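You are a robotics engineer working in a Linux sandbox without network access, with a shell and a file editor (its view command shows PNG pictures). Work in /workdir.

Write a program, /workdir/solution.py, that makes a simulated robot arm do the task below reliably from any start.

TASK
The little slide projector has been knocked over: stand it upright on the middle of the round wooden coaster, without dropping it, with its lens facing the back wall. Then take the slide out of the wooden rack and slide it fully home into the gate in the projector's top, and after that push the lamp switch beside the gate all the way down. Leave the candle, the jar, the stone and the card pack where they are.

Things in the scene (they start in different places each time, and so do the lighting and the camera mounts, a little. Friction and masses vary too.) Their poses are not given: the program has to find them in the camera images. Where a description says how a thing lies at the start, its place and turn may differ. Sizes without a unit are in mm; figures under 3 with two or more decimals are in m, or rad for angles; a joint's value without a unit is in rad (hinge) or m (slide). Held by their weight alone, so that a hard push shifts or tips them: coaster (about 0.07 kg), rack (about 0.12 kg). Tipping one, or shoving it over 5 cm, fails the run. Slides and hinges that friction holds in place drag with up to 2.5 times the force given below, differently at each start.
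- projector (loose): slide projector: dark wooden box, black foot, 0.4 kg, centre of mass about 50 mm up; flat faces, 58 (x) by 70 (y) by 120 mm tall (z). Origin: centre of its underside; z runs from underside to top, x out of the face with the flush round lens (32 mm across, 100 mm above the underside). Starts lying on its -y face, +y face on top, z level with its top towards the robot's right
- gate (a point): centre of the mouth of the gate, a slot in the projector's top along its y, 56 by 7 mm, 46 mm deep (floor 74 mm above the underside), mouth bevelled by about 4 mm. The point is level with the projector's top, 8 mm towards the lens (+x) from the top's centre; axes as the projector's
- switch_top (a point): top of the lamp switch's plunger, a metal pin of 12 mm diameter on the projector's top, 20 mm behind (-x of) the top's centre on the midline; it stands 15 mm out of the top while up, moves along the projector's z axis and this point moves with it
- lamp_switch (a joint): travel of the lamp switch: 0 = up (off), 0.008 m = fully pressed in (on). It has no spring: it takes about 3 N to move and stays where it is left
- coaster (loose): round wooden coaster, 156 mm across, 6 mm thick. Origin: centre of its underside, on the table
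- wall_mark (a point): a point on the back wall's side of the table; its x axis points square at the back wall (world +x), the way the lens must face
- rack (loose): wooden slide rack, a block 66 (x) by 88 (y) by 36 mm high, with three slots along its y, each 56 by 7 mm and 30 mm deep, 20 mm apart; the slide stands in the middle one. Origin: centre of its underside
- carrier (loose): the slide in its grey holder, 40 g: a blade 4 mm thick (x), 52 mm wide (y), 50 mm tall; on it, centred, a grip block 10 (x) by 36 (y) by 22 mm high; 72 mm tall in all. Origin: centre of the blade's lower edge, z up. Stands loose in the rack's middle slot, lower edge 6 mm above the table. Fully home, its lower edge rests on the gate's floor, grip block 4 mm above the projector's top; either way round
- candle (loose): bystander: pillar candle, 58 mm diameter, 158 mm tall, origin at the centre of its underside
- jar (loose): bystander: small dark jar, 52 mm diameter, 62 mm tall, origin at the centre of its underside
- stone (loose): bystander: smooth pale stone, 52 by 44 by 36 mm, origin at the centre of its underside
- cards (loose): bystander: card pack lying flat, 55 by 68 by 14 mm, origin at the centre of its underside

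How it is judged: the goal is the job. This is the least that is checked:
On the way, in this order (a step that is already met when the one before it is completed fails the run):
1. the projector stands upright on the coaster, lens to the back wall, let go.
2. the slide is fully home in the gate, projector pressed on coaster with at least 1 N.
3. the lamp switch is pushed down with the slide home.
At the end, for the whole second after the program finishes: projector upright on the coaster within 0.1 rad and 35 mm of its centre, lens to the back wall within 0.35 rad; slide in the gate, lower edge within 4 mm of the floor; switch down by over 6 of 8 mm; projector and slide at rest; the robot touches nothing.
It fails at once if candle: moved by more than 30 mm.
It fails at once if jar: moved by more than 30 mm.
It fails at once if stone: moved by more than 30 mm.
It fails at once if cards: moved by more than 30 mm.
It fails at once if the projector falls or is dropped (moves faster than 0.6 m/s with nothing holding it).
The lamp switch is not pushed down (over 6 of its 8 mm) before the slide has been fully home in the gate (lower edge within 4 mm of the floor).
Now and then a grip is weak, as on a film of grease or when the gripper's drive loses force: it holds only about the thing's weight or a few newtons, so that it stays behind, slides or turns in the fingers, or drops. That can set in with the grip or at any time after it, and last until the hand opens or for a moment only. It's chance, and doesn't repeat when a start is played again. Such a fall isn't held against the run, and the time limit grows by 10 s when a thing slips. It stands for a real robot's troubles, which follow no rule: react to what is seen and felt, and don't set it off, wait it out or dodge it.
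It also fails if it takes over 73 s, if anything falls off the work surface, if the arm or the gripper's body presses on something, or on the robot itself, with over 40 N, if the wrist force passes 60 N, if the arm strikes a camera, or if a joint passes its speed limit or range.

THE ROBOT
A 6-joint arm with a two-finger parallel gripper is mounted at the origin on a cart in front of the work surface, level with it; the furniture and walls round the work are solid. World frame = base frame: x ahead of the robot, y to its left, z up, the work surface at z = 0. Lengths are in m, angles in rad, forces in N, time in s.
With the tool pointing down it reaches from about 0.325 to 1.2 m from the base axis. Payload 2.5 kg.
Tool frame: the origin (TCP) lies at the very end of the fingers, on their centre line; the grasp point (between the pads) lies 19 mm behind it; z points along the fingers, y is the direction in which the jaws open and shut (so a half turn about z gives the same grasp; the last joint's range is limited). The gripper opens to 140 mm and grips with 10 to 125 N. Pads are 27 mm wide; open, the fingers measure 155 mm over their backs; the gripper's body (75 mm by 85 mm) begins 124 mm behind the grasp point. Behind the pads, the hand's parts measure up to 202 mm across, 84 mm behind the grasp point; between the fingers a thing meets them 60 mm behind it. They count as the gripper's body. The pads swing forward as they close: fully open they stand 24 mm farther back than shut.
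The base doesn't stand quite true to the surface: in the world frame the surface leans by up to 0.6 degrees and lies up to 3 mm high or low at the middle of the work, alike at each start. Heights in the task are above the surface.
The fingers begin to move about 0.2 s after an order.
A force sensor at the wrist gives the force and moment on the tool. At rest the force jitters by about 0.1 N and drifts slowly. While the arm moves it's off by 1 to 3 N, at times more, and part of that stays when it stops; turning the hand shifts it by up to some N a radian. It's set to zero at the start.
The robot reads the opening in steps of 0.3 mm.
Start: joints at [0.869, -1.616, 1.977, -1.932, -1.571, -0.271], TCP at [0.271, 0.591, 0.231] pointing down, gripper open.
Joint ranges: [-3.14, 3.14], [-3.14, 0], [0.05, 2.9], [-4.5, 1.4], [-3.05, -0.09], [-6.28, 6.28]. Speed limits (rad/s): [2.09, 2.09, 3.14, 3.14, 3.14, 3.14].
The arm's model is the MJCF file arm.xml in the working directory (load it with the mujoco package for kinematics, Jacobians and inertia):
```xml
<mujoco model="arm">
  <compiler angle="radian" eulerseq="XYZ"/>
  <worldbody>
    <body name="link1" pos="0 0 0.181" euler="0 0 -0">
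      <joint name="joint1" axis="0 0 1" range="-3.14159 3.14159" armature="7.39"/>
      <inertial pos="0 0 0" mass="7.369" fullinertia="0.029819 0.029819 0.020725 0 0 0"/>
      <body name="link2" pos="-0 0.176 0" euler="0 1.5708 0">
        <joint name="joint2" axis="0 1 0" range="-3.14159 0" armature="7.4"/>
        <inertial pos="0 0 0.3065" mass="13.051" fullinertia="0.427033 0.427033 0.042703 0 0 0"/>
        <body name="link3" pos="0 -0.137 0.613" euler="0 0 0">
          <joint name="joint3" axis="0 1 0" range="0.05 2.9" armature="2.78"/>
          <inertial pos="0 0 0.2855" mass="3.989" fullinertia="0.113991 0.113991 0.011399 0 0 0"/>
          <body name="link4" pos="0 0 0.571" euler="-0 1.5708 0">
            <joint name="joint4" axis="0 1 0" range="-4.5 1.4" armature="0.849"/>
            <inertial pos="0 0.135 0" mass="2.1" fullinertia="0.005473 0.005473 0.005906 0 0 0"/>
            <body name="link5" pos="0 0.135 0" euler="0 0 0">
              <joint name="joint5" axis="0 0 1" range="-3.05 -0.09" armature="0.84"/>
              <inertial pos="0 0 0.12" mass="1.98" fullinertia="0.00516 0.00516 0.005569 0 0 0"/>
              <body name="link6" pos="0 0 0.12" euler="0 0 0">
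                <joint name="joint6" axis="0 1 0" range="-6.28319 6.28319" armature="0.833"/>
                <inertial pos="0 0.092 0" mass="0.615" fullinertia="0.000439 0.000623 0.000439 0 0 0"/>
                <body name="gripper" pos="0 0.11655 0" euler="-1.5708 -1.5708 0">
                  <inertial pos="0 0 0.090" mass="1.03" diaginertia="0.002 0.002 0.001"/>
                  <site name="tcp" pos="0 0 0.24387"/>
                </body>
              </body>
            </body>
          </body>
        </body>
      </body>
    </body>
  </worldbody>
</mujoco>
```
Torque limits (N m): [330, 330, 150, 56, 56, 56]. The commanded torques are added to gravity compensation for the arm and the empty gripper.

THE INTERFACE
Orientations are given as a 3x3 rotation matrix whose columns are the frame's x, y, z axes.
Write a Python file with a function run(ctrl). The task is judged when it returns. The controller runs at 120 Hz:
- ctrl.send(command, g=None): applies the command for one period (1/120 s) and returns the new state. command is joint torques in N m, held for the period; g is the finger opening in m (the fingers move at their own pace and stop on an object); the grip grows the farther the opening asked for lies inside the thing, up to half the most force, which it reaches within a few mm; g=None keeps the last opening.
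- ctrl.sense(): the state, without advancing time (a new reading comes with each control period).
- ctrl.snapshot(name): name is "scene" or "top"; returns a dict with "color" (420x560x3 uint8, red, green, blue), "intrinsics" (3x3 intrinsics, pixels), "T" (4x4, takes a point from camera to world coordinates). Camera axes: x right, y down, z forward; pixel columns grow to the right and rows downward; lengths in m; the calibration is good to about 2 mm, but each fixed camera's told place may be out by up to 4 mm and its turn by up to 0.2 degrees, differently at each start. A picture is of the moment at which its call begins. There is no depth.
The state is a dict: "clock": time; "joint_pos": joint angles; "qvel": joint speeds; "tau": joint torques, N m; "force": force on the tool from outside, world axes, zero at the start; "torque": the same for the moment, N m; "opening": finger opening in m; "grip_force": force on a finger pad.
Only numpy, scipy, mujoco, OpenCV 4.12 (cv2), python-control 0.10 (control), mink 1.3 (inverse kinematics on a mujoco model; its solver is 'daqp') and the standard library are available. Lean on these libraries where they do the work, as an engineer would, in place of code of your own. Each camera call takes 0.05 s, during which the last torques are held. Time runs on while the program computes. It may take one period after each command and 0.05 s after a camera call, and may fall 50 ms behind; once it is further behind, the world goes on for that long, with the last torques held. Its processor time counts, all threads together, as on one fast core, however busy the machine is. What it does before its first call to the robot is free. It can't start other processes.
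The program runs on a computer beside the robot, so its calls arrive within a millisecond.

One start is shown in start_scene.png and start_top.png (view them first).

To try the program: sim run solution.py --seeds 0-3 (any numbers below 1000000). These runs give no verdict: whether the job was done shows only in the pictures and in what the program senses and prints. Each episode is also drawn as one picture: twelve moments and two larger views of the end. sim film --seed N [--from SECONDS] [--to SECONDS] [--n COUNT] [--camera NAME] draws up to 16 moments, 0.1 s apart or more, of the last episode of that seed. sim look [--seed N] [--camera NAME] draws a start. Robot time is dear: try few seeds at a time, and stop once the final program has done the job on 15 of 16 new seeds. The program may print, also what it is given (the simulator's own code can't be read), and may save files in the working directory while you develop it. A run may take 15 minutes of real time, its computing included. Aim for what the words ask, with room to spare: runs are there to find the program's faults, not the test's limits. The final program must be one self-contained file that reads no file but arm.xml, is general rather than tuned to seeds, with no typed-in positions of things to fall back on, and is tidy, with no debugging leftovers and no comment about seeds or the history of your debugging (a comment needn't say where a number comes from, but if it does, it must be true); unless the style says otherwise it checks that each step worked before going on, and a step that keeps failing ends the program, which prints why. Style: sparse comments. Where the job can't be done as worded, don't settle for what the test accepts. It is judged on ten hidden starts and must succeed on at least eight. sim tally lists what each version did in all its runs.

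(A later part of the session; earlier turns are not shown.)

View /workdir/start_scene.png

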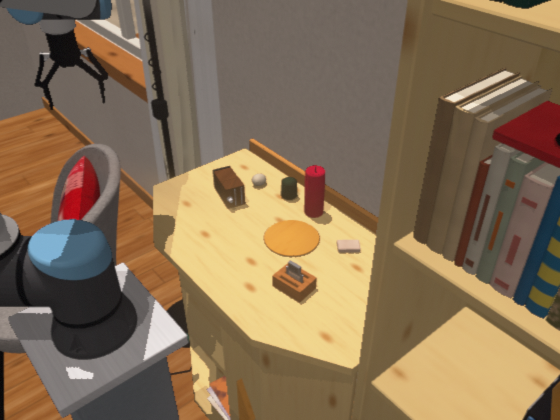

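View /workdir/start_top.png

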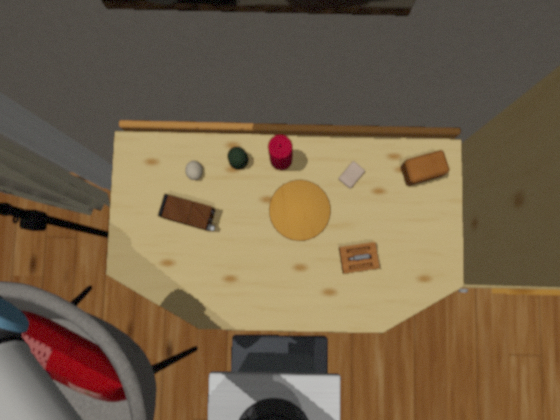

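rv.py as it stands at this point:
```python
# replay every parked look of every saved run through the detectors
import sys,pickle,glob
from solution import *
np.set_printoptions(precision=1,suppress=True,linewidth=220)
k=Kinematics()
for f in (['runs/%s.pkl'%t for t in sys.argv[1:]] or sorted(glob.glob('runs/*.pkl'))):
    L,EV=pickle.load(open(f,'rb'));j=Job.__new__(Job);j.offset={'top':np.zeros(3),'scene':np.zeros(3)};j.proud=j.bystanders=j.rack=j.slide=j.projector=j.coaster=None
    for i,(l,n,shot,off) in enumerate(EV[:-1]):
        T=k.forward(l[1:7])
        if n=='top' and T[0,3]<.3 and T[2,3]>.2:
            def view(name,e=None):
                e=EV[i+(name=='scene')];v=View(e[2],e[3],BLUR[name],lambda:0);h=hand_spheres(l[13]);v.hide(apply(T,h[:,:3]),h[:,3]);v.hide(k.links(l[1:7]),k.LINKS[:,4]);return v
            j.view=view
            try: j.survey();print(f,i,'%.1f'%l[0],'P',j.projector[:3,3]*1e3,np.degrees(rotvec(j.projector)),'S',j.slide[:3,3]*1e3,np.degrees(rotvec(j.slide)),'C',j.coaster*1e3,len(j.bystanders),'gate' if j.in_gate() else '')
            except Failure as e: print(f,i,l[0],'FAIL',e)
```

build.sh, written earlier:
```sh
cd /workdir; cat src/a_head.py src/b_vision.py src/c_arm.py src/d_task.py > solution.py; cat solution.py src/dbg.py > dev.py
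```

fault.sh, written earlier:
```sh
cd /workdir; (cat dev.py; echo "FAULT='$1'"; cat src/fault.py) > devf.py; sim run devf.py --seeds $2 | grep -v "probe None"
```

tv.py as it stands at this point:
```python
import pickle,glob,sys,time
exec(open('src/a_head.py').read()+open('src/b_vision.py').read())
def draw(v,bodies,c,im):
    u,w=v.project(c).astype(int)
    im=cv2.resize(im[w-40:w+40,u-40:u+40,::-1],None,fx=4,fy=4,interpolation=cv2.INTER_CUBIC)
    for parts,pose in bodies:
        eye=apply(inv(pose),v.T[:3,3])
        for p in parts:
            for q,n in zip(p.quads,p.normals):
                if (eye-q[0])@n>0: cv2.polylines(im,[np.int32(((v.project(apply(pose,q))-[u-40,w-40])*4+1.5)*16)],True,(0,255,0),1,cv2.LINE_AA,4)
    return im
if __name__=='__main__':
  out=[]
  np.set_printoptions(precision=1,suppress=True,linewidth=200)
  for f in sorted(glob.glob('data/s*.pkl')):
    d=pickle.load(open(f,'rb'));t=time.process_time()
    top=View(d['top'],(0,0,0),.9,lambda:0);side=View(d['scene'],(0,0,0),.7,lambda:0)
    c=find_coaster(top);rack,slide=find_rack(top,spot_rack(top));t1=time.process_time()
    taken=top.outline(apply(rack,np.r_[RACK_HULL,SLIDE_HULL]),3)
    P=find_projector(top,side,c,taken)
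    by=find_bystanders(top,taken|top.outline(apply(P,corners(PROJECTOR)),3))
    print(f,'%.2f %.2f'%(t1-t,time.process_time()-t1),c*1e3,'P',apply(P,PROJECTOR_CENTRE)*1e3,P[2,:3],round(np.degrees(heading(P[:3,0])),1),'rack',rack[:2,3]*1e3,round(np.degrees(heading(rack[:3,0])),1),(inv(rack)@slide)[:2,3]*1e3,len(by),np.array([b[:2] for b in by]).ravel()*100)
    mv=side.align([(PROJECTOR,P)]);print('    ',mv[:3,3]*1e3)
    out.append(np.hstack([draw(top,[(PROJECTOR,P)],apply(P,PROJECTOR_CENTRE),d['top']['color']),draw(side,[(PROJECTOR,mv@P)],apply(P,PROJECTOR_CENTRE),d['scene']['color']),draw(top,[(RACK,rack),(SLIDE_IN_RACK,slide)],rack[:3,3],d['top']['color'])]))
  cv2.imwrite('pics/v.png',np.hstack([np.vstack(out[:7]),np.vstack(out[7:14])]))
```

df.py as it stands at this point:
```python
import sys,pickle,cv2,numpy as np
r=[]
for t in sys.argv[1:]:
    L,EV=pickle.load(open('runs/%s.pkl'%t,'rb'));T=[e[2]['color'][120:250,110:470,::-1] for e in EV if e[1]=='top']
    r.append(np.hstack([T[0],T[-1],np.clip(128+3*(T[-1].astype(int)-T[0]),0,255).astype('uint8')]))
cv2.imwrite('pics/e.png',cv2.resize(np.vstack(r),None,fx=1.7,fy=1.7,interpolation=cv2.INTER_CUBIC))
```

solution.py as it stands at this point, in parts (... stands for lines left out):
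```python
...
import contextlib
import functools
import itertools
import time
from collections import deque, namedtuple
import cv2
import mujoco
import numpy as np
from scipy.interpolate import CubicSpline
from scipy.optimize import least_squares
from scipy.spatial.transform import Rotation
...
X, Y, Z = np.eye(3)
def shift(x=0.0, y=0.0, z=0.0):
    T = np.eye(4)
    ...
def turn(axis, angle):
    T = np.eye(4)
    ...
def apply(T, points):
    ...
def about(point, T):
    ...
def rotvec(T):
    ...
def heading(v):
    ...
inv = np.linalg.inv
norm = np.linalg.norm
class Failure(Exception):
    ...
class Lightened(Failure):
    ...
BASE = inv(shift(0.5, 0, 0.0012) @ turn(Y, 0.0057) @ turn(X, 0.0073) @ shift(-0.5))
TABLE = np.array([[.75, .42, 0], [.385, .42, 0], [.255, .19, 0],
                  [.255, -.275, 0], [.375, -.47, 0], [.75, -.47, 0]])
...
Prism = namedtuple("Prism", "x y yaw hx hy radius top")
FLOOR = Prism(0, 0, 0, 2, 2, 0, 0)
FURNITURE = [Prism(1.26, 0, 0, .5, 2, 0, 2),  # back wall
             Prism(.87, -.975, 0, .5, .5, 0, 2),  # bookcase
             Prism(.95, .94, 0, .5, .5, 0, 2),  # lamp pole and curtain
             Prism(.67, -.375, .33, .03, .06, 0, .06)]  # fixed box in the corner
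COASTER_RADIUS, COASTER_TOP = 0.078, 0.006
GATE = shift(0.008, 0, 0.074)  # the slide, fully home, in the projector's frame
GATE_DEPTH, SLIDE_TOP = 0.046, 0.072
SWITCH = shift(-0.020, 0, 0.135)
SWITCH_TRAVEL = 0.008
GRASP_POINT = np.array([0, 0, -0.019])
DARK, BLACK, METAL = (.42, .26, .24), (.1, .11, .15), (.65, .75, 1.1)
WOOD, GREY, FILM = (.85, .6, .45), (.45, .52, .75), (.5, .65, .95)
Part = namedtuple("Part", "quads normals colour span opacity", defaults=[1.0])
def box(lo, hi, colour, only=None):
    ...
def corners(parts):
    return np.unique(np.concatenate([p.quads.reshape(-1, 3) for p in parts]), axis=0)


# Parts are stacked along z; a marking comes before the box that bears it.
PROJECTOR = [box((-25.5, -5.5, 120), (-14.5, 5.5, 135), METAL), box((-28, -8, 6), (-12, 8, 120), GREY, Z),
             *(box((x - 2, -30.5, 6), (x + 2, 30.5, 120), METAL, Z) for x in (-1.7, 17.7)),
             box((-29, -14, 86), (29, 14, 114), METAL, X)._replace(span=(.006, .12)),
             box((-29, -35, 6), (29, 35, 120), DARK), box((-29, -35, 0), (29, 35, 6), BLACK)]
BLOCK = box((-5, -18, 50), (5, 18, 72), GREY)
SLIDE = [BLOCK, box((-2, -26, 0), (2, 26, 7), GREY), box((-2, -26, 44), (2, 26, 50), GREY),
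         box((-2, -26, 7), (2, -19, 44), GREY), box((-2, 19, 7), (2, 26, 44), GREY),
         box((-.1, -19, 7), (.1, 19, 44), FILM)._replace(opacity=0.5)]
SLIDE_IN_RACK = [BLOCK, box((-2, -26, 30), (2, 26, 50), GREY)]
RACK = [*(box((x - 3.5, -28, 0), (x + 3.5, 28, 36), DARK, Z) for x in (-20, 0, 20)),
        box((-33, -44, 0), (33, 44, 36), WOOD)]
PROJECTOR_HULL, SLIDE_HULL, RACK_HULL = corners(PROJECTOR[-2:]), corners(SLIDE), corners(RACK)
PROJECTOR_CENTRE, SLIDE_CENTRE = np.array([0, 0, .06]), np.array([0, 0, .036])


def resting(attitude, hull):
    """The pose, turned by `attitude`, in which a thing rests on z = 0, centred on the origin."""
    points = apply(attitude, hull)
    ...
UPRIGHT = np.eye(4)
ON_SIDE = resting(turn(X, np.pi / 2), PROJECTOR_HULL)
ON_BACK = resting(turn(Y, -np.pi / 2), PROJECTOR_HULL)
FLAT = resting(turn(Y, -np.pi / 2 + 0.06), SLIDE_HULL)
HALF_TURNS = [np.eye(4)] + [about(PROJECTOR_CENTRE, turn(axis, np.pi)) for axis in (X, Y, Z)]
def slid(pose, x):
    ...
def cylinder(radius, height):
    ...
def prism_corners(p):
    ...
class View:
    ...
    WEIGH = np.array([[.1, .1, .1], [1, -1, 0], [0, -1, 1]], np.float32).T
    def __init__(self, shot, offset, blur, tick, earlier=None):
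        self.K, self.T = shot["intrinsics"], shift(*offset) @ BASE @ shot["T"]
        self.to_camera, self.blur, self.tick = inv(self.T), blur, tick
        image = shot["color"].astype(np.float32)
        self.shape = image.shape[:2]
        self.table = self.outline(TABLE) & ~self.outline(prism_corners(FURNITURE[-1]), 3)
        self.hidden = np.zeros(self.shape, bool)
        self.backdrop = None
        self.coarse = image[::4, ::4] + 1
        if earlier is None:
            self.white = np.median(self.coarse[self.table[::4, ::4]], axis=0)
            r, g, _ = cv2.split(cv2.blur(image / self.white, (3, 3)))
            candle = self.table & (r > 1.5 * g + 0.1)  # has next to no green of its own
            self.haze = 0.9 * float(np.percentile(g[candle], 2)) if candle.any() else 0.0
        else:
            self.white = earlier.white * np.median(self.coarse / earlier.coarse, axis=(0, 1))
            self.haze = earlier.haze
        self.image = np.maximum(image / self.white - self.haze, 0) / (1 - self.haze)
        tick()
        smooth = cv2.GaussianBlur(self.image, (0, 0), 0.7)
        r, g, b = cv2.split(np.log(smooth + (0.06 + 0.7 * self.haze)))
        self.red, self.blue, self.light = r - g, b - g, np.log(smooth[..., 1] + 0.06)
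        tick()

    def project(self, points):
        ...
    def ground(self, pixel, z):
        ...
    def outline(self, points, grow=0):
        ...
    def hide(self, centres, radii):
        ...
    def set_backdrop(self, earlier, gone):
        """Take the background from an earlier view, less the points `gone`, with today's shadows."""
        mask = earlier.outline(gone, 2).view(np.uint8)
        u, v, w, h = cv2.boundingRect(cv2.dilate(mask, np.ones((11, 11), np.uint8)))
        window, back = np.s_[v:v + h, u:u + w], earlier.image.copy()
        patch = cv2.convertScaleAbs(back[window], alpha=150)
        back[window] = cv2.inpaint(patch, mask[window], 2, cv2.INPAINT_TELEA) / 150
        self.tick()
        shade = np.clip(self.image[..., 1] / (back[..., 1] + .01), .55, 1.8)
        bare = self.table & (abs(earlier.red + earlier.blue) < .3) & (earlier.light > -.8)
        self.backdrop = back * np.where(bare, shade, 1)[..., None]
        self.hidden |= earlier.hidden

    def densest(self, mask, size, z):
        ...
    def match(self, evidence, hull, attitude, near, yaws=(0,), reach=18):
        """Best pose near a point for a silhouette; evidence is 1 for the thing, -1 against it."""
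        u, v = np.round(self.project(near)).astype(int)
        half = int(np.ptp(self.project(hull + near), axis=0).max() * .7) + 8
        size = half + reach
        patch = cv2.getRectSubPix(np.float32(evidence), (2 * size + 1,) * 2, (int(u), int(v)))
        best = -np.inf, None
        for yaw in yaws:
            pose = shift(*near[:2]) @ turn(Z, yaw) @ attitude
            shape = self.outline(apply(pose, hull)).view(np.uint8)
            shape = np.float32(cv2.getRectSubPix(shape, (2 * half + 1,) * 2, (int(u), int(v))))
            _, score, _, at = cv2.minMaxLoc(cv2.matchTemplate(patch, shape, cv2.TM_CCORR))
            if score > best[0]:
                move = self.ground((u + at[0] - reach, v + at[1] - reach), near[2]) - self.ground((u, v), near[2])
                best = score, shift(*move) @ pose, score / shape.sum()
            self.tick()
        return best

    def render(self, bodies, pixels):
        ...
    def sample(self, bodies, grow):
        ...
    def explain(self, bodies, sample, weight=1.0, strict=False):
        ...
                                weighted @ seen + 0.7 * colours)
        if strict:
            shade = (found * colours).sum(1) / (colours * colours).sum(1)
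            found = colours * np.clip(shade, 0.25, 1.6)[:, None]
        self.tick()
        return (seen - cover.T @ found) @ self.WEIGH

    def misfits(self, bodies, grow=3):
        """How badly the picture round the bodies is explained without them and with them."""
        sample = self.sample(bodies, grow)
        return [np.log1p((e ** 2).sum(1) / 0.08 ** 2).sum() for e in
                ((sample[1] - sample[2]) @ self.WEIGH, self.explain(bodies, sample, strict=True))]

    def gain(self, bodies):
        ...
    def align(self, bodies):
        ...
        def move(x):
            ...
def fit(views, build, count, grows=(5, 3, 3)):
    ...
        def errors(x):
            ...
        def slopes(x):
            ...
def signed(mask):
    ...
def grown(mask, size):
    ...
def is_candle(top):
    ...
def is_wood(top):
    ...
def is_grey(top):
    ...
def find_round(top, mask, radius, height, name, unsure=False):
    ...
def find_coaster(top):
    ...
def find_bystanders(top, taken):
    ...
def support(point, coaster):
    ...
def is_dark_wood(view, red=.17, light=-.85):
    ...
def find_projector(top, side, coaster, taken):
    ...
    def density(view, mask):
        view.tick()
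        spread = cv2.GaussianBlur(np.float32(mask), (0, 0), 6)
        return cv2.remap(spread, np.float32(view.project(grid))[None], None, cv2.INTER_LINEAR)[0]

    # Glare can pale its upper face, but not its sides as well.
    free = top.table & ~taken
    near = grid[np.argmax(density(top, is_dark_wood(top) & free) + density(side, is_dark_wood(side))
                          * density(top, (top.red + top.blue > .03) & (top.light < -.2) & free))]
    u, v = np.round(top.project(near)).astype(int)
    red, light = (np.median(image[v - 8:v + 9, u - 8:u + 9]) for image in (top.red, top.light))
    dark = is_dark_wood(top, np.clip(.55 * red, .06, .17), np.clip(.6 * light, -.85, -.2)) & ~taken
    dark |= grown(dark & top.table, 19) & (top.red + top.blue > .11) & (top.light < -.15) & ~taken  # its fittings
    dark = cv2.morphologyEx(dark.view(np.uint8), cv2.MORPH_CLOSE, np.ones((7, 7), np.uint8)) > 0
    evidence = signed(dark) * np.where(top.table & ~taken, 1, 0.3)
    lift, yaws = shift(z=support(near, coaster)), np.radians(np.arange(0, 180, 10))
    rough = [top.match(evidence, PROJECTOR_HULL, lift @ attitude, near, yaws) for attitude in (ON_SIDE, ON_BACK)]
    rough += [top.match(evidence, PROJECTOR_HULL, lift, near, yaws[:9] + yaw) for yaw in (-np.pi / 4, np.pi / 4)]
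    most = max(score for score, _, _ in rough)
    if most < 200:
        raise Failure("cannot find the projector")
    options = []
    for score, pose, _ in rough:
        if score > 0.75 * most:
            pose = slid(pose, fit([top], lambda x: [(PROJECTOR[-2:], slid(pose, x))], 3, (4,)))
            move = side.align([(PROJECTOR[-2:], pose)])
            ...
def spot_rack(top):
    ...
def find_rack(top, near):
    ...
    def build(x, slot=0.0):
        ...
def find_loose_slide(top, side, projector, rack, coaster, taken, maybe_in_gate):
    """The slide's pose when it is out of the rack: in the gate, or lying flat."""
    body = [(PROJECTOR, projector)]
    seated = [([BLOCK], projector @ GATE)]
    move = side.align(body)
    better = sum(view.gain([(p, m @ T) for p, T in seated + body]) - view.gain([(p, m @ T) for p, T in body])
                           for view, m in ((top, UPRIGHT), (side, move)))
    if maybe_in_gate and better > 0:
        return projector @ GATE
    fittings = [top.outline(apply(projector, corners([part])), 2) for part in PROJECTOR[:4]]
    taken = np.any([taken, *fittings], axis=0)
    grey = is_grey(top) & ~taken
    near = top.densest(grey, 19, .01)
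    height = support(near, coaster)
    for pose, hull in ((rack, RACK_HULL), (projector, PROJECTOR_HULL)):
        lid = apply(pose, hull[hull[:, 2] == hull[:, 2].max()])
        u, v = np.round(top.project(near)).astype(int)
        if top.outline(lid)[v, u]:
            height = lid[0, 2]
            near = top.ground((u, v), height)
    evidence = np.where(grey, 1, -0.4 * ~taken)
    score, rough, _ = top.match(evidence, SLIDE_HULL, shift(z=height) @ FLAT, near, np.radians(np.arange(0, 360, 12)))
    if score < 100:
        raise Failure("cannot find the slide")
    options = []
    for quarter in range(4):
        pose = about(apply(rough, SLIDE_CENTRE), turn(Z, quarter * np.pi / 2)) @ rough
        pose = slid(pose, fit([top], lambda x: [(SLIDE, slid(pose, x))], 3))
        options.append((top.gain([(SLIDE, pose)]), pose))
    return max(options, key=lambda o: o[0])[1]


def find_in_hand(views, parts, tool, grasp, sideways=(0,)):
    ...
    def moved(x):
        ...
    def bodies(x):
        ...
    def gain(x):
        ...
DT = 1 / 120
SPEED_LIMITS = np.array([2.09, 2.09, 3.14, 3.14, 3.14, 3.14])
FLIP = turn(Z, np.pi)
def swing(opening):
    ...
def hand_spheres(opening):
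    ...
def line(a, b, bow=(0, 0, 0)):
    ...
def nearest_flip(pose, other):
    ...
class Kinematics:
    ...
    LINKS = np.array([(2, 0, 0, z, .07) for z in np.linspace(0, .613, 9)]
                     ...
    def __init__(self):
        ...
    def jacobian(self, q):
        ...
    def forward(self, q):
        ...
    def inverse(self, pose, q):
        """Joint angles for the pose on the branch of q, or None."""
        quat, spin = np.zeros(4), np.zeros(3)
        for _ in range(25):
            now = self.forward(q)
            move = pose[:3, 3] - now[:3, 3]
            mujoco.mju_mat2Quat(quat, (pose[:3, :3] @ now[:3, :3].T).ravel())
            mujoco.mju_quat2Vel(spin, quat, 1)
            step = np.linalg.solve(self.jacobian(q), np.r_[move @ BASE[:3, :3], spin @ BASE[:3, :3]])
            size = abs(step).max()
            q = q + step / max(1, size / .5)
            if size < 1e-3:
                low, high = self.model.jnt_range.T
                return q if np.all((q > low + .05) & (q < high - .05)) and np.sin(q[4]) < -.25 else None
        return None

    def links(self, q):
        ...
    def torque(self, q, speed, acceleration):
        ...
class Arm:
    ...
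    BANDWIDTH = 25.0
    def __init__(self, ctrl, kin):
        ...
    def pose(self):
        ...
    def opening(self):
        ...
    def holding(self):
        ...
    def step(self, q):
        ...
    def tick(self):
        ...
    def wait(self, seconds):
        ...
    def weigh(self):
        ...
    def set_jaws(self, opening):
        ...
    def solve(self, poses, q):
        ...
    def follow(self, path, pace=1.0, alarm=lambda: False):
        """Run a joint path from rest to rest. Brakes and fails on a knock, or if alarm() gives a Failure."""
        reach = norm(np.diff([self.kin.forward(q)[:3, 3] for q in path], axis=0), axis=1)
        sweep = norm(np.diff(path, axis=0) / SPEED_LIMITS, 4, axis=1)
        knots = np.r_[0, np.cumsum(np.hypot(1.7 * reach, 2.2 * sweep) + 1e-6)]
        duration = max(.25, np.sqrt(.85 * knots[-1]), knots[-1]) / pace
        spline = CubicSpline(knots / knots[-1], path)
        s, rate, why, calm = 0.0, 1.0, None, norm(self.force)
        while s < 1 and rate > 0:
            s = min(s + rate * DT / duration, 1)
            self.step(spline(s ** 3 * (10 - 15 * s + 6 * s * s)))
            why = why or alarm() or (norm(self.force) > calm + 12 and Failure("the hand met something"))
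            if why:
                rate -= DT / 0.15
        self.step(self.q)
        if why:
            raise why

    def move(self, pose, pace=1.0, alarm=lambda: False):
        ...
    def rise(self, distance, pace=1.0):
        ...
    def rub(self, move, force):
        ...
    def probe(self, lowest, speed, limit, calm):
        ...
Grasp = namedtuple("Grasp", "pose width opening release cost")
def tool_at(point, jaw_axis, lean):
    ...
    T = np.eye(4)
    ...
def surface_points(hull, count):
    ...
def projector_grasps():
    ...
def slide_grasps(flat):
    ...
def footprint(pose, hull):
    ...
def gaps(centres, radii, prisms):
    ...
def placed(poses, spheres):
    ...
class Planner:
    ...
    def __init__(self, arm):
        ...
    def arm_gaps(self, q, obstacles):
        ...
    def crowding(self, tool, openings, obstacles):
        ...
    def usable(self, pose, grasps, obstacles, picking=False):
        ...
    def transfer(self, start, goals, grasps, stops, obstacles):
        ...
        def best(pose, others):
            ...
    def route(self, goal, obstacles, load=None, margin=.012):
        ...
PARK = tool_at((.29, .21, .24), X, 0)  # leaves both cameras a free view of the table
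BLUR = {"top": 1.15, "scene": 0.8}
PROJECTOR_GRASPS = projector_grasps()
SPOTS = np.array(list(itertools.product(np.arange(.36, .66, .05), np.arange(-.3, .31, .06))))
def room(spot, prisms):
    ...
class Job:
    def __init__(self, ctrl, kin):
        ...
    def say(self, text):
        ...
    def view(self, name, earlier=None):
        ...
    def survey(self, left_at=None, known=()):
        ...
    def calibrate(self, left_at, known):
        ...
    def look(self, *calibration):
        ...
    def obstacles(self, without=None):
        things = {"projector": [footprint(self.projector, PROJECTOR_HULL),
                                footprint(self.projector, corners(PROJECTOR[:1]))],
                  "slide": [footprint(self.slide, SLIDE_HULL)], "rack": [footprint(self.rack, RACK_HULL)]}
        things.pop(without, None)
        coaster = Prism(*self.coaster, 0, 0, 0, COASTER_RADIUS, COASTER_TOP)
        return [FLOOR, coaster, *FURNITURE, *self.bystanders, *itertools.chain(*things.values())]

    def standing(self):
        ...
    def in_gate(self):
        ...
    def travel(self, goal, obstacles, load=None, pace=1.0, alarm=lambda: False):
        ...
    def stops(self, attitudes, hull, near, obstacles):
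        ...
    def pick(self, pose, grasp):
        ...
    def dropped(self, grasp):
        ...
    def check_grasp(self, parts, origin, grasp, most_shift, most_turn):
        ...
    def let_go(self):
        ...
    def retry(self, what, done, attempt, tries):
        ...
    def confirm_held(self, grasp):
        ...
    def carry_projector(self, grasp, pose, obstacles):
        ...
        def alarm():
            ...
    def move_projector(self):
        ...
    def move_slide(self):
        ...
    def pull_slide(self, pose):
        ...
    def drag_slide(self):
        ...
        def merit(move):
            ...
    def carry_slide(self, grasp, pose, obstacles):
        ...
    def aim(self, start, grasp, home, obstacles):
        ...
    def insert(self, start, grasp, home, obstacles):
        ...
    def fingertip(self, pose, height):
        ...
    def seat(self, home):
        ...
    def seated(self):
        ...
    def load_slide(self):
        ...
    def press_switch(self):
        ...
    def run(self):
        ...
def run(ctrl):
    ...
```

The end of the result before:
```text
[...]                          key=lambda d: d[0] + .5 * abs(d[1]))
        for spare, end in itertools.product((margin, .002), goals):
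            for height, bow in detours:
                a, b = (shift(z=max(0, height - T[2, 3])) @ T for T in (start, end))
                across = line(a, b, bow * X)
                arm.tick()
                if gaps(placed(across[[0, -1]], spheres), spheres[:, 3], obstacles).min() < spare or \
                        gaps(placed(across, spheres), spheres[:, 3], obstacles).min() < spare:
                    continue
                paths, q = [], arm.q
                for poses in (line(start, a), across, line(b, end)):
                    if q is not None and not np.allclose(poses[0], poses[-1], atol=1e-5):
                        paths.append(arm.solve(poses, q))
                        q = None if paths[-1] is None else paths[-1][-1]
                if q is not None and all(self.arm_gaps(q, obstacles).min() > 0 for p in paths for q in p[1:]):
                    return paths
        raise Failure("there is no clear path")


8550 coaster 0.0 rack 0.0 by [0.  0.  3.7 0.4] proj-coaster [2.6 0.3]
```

```bash
cd /workdir; python - <<'E'
s=open('src/b_vision.py').read()
s=s.replace("                           for view, m in ((top","                 for view, m in ((top")
s=s.replace("Take the background from an earlier view, less the points `gone`, with today's shadows.","Take the background from an earlier view, less the thing at `gone`, with this view's shadows.")
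s=s.replace("def misfits(self, bodies, grow=3):","def misfits(self, bodies):").replace("sample = self.sample(bodies, grow)\n        return [np","sample = self.sample(bodies, 3)\n        return [np")
s=s.replace("PROJECTOR_HULL, SLIDE_HULL, RACK_HULL = corners(PROJECTOR[-2:])","PIN, FITTINGS, CASE = PROJECTOR[:1], PROJECTOR[:4], PROJECTOR[-2:]\nPROJECTOR_HULL, SLIDE_HULL, RACK_HULL = corners(CASE)").replace("[(PROJECTOR[-2:],","[(CASE,").replace("for part in PROJECTOR[:4]]","for part in FITTINGS]")
s=s.replace("Best pose near a point for a silhouette; evidence is 1 for the thing, -1 against it.","Score, pose and score per pixel of the best silhouette near a point; evidence runs from -1 to 1.")
s=s.replace("        r, g, b = cv2.split(np.log(smooth","        # Log colour ratios, all 0 on the lit table.\n        r, g, b = cv2.split(np.log(smooth")
open('src/b_vision.py','w').write(s)
s=open('src/c_arm.py').read()
s=s.replace("2.2 * sweep","2.3 * sweep")
s=s.replace("""    return pose if np.trace(pose[:3, :3].T @ other[:3, :3]) >= np.trace((pose @ FLIP)[:3, :3].T @ other[:3, :3]) \\
        else pose @ FLIP""","""    return max(pose, pose @ FLIP, key=lambda T: np.trace(T[:3, :3].T @ other[:3, :3]))""")
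s=s.replace("Joint angles for the pose on the branch of q, or None.","Joint angles for the pose on the branch of q; None near a limit or the wrist's singularity.")
open('src/c_arm.py','w').write(s)
s=open('src/d_task.py').read()
s=s.replace("""[footprint(self.projector, PROJECTOR_HULL),
                                footprint(self.projector, corners(PROJECTOR[:1]))],""","""[footprint(self.projector, PROJECTOR_HULL), footprint(self.projector, corners(PIN))],""")
open('src/d_task.py','w').write(s)
E
sh build.sh; awk 'length>120{print FNR}' solution.py; python rv.py | grep -c FAIL; md5sum solution.py; sim run solution.py --seeds 1000-1007
```

```text
0
53ddb6284d78dd017b3d8448cafeb6d0  solution.py
seed 1000: ran (29.78 s)
  peaks (forces smoothed over 0.04 s; joint_speed as a share of its limit): {'wrist_N': 12.92, 'joint_speed': 0.73}
  printed:
     12.8 s: the projector stands on the coaster
     24.2 s: the slide is home
     28.2 s: the switch is down; done
seed 1001: ran (27.36 s)
  peaks (forces smoothed over 0.04 s; joint_speed as a share of its limit): {'wrist_N': 12.38, 'joint_speed': 0.66}
  printed:
     11.3 s: the projector stands on the coaster
     22.0 s: the slide is home
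     25.8 s: the switch is down; done
seed 1002: ran (34.67 s)
  peaks (forces smoothed over 0.04 s; joint_speed as a share of its limit): {'wrist_N': 12.07, 'joint_speed': 0.76}
  printed:
     12.0 s: the projector stands on the coaster
     15.4 s: putting the slide in: it stayed behind
     29.2 s: the slide is home
     33.1 s: the switch is down; done
seed 1003: ran (28.94 s)
  peaks (forces smoothed over 0.04 s; joint_speed as a share of its limit): {'wrist_N': 11.87, 'joint_speed': 0.71}
  printed:
     12.3 s: the projector stands on the coaster
     23.4 s: the slide is home
     27.3 s: the switch is down; done
seed 1004: ran (28.17 s)
  peaks (forces smoothed over 0.04 s; joint_speed as a share of its limit): {'wrist_N': 13.71, 'joint_speed': 0.7}
  printed:
     11.5 s: the projector stands on the coaster
     22.7 s: the slide is home
     26.6 s: the switch is down; done
seed 1005: ran (27.75 s)
  peaks (forces smoothed over 0.04 s; joint_speed as a share of its limit): {'wrist_N': 12.7, 'joint_speed': 0.65}
  printed:
     11.3 s: the projector stands on the coaster
     22.3 s: the slide is home
     26.1 s: the switch is down; done
seed 1006: ran (29.77 s)
  peaks (forces smoothed over 0.04 s; joint_speed as a share of its limit): {'wrist_N': 12.59, 'joint_speed': 0.77}
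  printed:
     13.2 s: the projector stands on the coaster
     24.4 s: the slide is home
     28.2 s: the switch is down; done
seed 1007: ran (28.09 s)
  peaks (forces smoothed over 0.04 s; joint_speed as a share of its limit): {'wrist_N': 12.86, 'joint_speed': 0.68}
  printed:
     11.5 s: the projector stands on the coaster
     22.7 s: the slide is home
     26.5 s: the switch is down; done
seed 1000 drawn, picture: /workdir/pics/film_87_1000.png
seed 1001 drawn, picture: /workdir/pics/film_87_1001.png
seed 1002 drawn, picture: /workdir/pics/film_87_1002.png
seed 1003 drawn, picture: /workdir/pics/film_87_1003.png
seed 1004 drawn, picture: /workdir/pics/film_87_1004.png
seed 1005 drawn, picture: /workdir/pics/film_87_1005.png
seed 1006 drawn, picture: /workdir/pics/film_87_1006.png
seed 1007 drawn, picture: /workdir/pics/film_87_1007.png
8 run
```

```bash
cd /workdir; sim run solution.py --seeds 1008-1015 | grep -v drawn; python - <<'E'
import cv2,glob,numpy as np
ims=[]
for s in range(1000,1016):
    im=cv2.imread(sorted(glob.glob('pics/film_*_%d.png'%s))[-1])
    t=np.hstack([im[790:1030,110:500],im[810:1050,780:1020]]);cv2.putText(t,str(s),(5,20),0,.7,(255,255,255),2);ims.append(t)
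ims+=[0*t]*2
cv2.imwrite('pics/e.png',np.vstack([np.hstack(ims[i:i+3]) for i in range(0,18,3)]))
E
sim tally | tail -n 30
```

View /workdir/pics/e.png

```text
seed 1008: ran (34.77 s)
  peaks (forces smoothed over 0.04 s; joint_speed as a share of its limit): {'wrist_N': 12.24, 'joint_speed': 0.74}
  printed:
      5.2 s: standing the projector up: it slipped out of the fingers
     17.9 s: the projector stands on the coaster
     29.3 s: the slide is home
     33.2 s: the switch is down; done
seed 1009: ran (28.33 s)
  peaks (forces smoothed over 0.04 s; joint_speed as a share of its limit): {'wrist_N': 12.4, 'joint_speed': 0.68}
  printed:
     11.6 s: the projector stands on the coaster
     22.9 s: the slide is home
     26.7 s: the switch is down; done
seed 1010: ran (28.67 s)
  peaks (forces smoothed over 0.04 s; joint_speed as a share of its limit): {'wrist_N': 11.61, 'joint_speed': 0.74}
  printed:
     11.7 s: the projector stands on the coaster
     16.6 s: it has shifted in the fingers
     23.3 s: the slide is home
     27.1 s: the switch is down; done
seed 1011: ran (62.65 s)
  peaks (forces smoothed over 0.04 s; joint_speed as a share of its limit): {'wrist_N': 13.31, 'joint_speed': 0.8}
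  printed:
     11.9 s: the projector stands on the coaster
     17.2 s: it has shifted in the fingers
     21.8 s: putting the slide in: it stands 14 mm high
     25.7 s: putting the slide in: the fingers missed it
     55.8 s: the slide is home
     61.0 s: the switch is down; done
seed 1012: ran (43.53 s)
  peaks (forces smoothed over 0.04 s; joint_speed as a share of its limit): {'wrist_N': 12.45, 'joint_speed': 0.78}
  printed:
     22.7 s: the projector stands on the coaster
     36.0 s: the slide is home
     41.9 s: the switch is down; done
seed 1013: ran (41.45 s)
  peaks (forces smoothed over 0.04 s; joint_speed as a share of its limit): {'wrist_N': 11.71, 'joint_speed': 0.72}
  printed:
     23.6 s: the projector stands on the coaster
     28.6 s: it has shifted in the fingers
     35.8 s: the slide is home
     39.9 s: the switch is down; done
seed 1014: ran (40.47 s)
  peaks (forces smoothed over 0.04 s; joint_speed as a share of its limit): {'wrist_N': 11.91, 'joint_speed': 0.73}
  printed:
     23.9 s: the projector stands on the coaster
     34.9 s: the slide is home
     38.9 s: the switch is down; done
seed 1015: ran (28.72 s)
  peaks (forces smoothed over 0.04 s; joint_speed as a share of its limit): {'wrist_N': 13.01, 'joint_speed': 0.73}
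  printed:
     12.3 s: the projector stands on the coaster
     23.0 s: the slide is home
     27.1 s: the switch is down; done
8 run
versions 1-11: 64 runs
version 12, devf.py: 1 runs, on seeds 8; peak wrist force 7 N, highest fall 60 mm
version 13, devf.py: 1 runs, on seeds 10; peak wrist force 12 N, highest fall 65 mm
version 14, devf.py: 1 runs, on seeds 8; peak wrist force 12 N, highest fall 60 mm
version 15, devf.py: 1 runs, on seeds 12; peak wrist force 12 N, highest fall 84 mm
version 16, devf.py: 1 runs, on seeds 13; peak wrist force 11 N, highest fall 13 mm
version 17, devf.py: 1 runs, on seeds 6; peak wrist force 12 N, highest fall 14 mm
version 18, devf.py: 1 runs, on seeds 9; peak wrist force 12 N, highest fall 1 mm
version 19, devf.py: 1 runs, on seeds 11; peak wrist force 12 N, highest fall 0 mm
version 20, devf.py: 1 runs, on seeds 0; peak wrist force 6 N, highest fall 3 mm
version 21, devf.py: 1 runs, on seeds 0; peak wrist force 13 N, highest fall 9 mm
version 22, dev.py: 5 runs, on seeds 106,116,119,129,134; peak wrist force 14 N, highest fall 0 mm
version 23, solution.py as it stands: 16 runs, on seeds 1000-1015; peak wrist force 14 N, highest fall 10 mm
```

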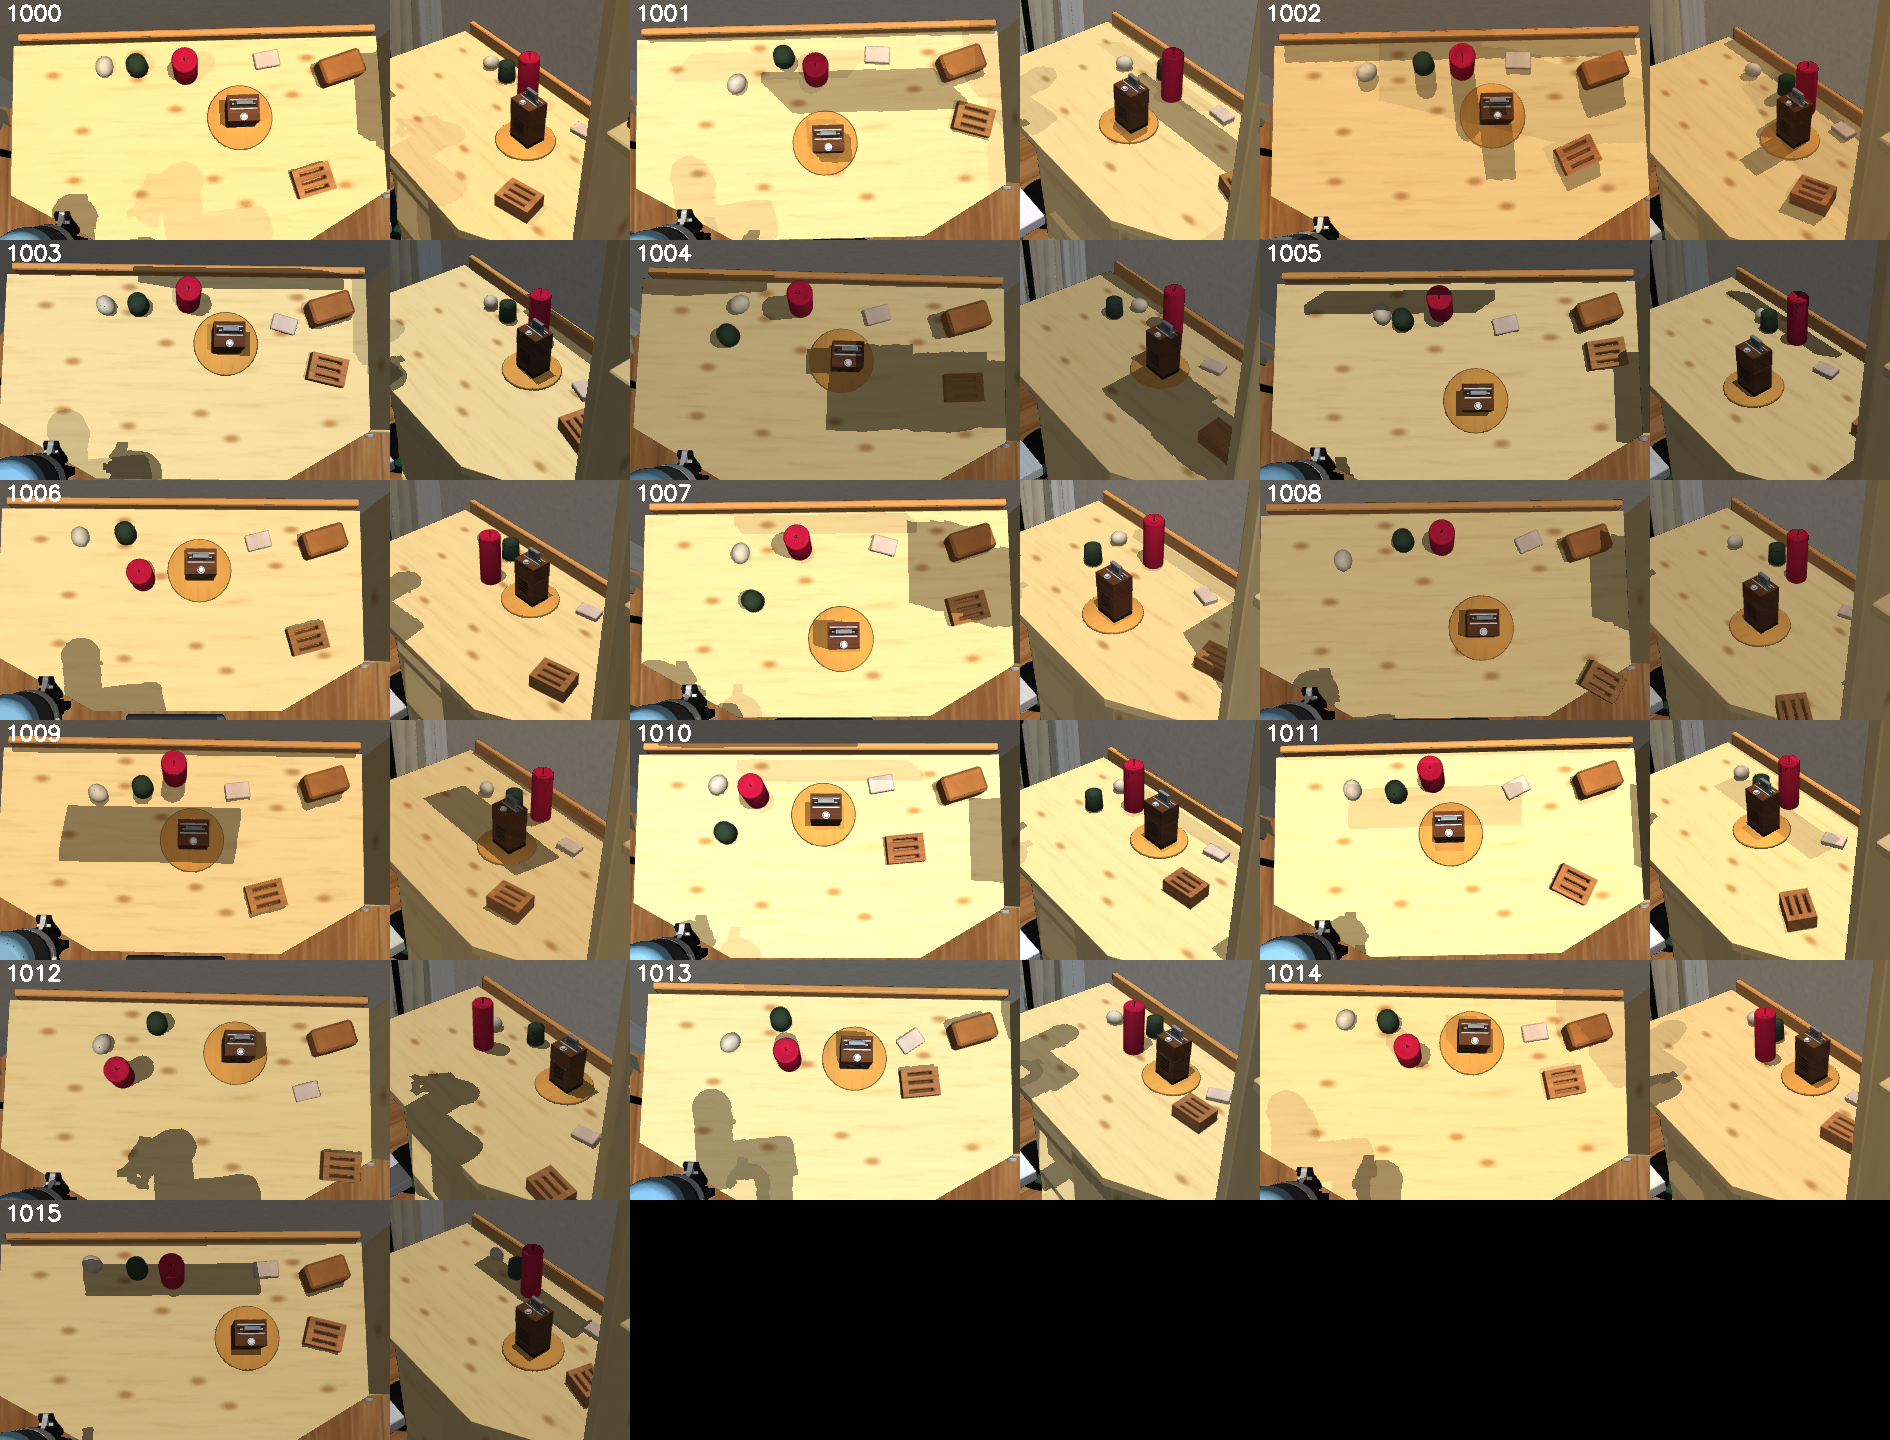

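```bash
cd /workdir; sim film --seed 1011 --from 15 --to 22.5 --n 12 --camera scene; sim film --seed 1011 --from 24 --to 56 --n 16 --camera scene; ls -t pics | head -3
```

```text
picture: /workdir/pics/part_0_1011.png
picture: /workdir/pics/part_1_1011.png
part_1_1011.png
part_0_1011.png
e.png
```

View /workdir/pics/part_0_1011.png

View /workdir/pics/part_1_1011.png

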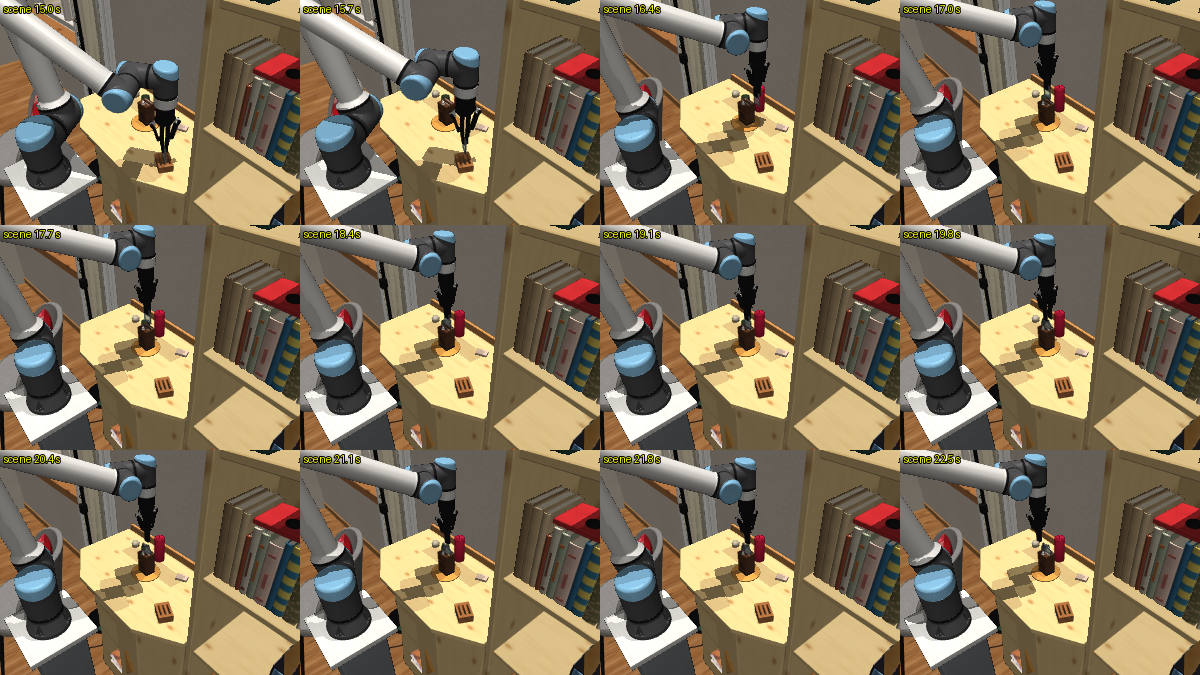

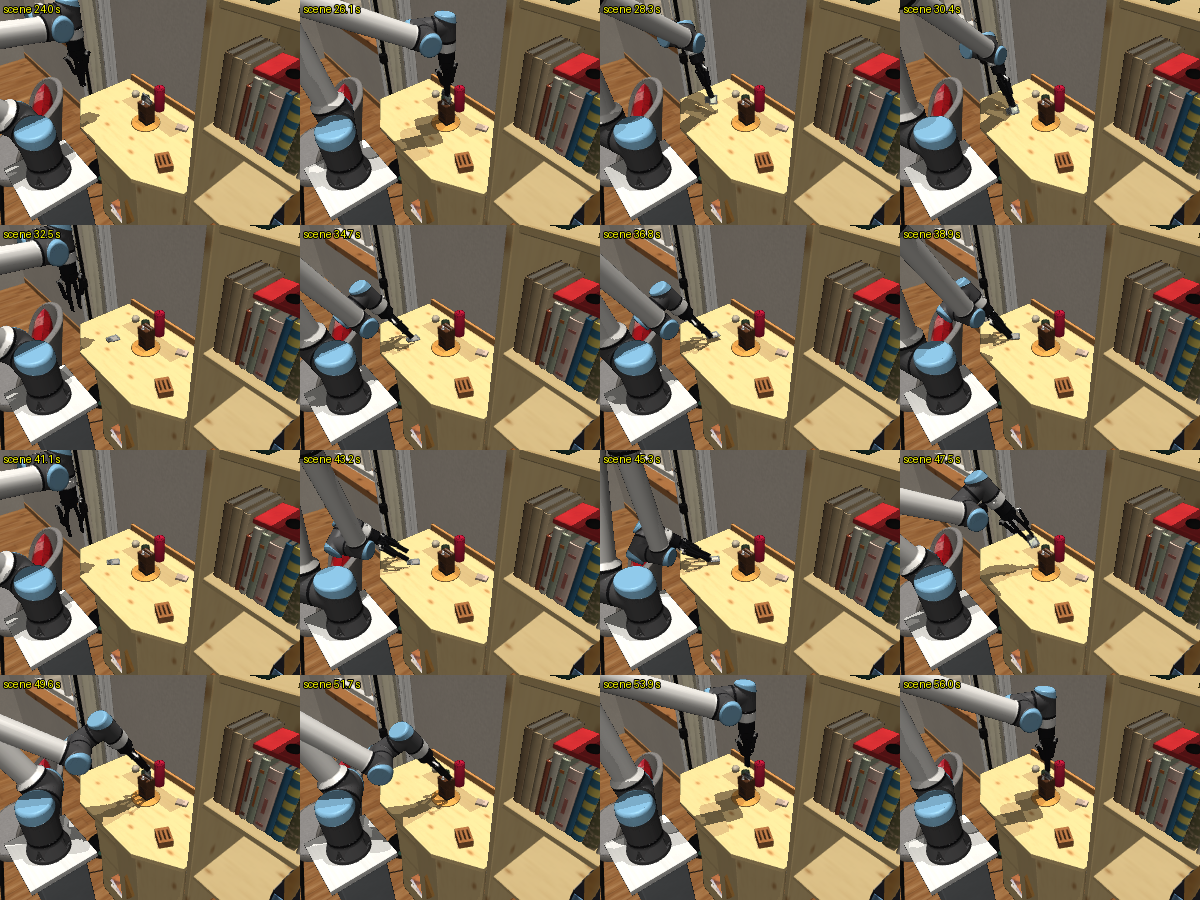

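```bash
cd /workdir; md5sum solution.py; grep -n -i -E "seed|debug|pickle|open\(|todo" solution.py; grep -n -E "^(import|from)" solution.py; mkdir -p devtools && mv a1.py c1.py c2.py chk.py d1.py dev.py devf.py df.py ev.py f1.py grab.py ih.py mg.py mont.py offl.py pl.py q.py rk.py rv.py t1.py t1.pkl tv.py w1.py z.py o.txt build.sh fault.sh src data runs devtools/; ls
```

```text
53ddb6284d78dd017b3d8448cafeb6d0  solution.py
5:import contextlib
6:import functools
7:import itertools
8:import time
9:from collections import deque, namedtuple
11:import cv2
12:import mujoco
13:import numpy as np
14:from scipy.interpolate import CubicSpline
15:from scipy.optimize import least_squares
16:from scipy.spatial.transform import Rotation
arm.xml
devtools
pics
solution.py
start_scene.png
start_top.png
```

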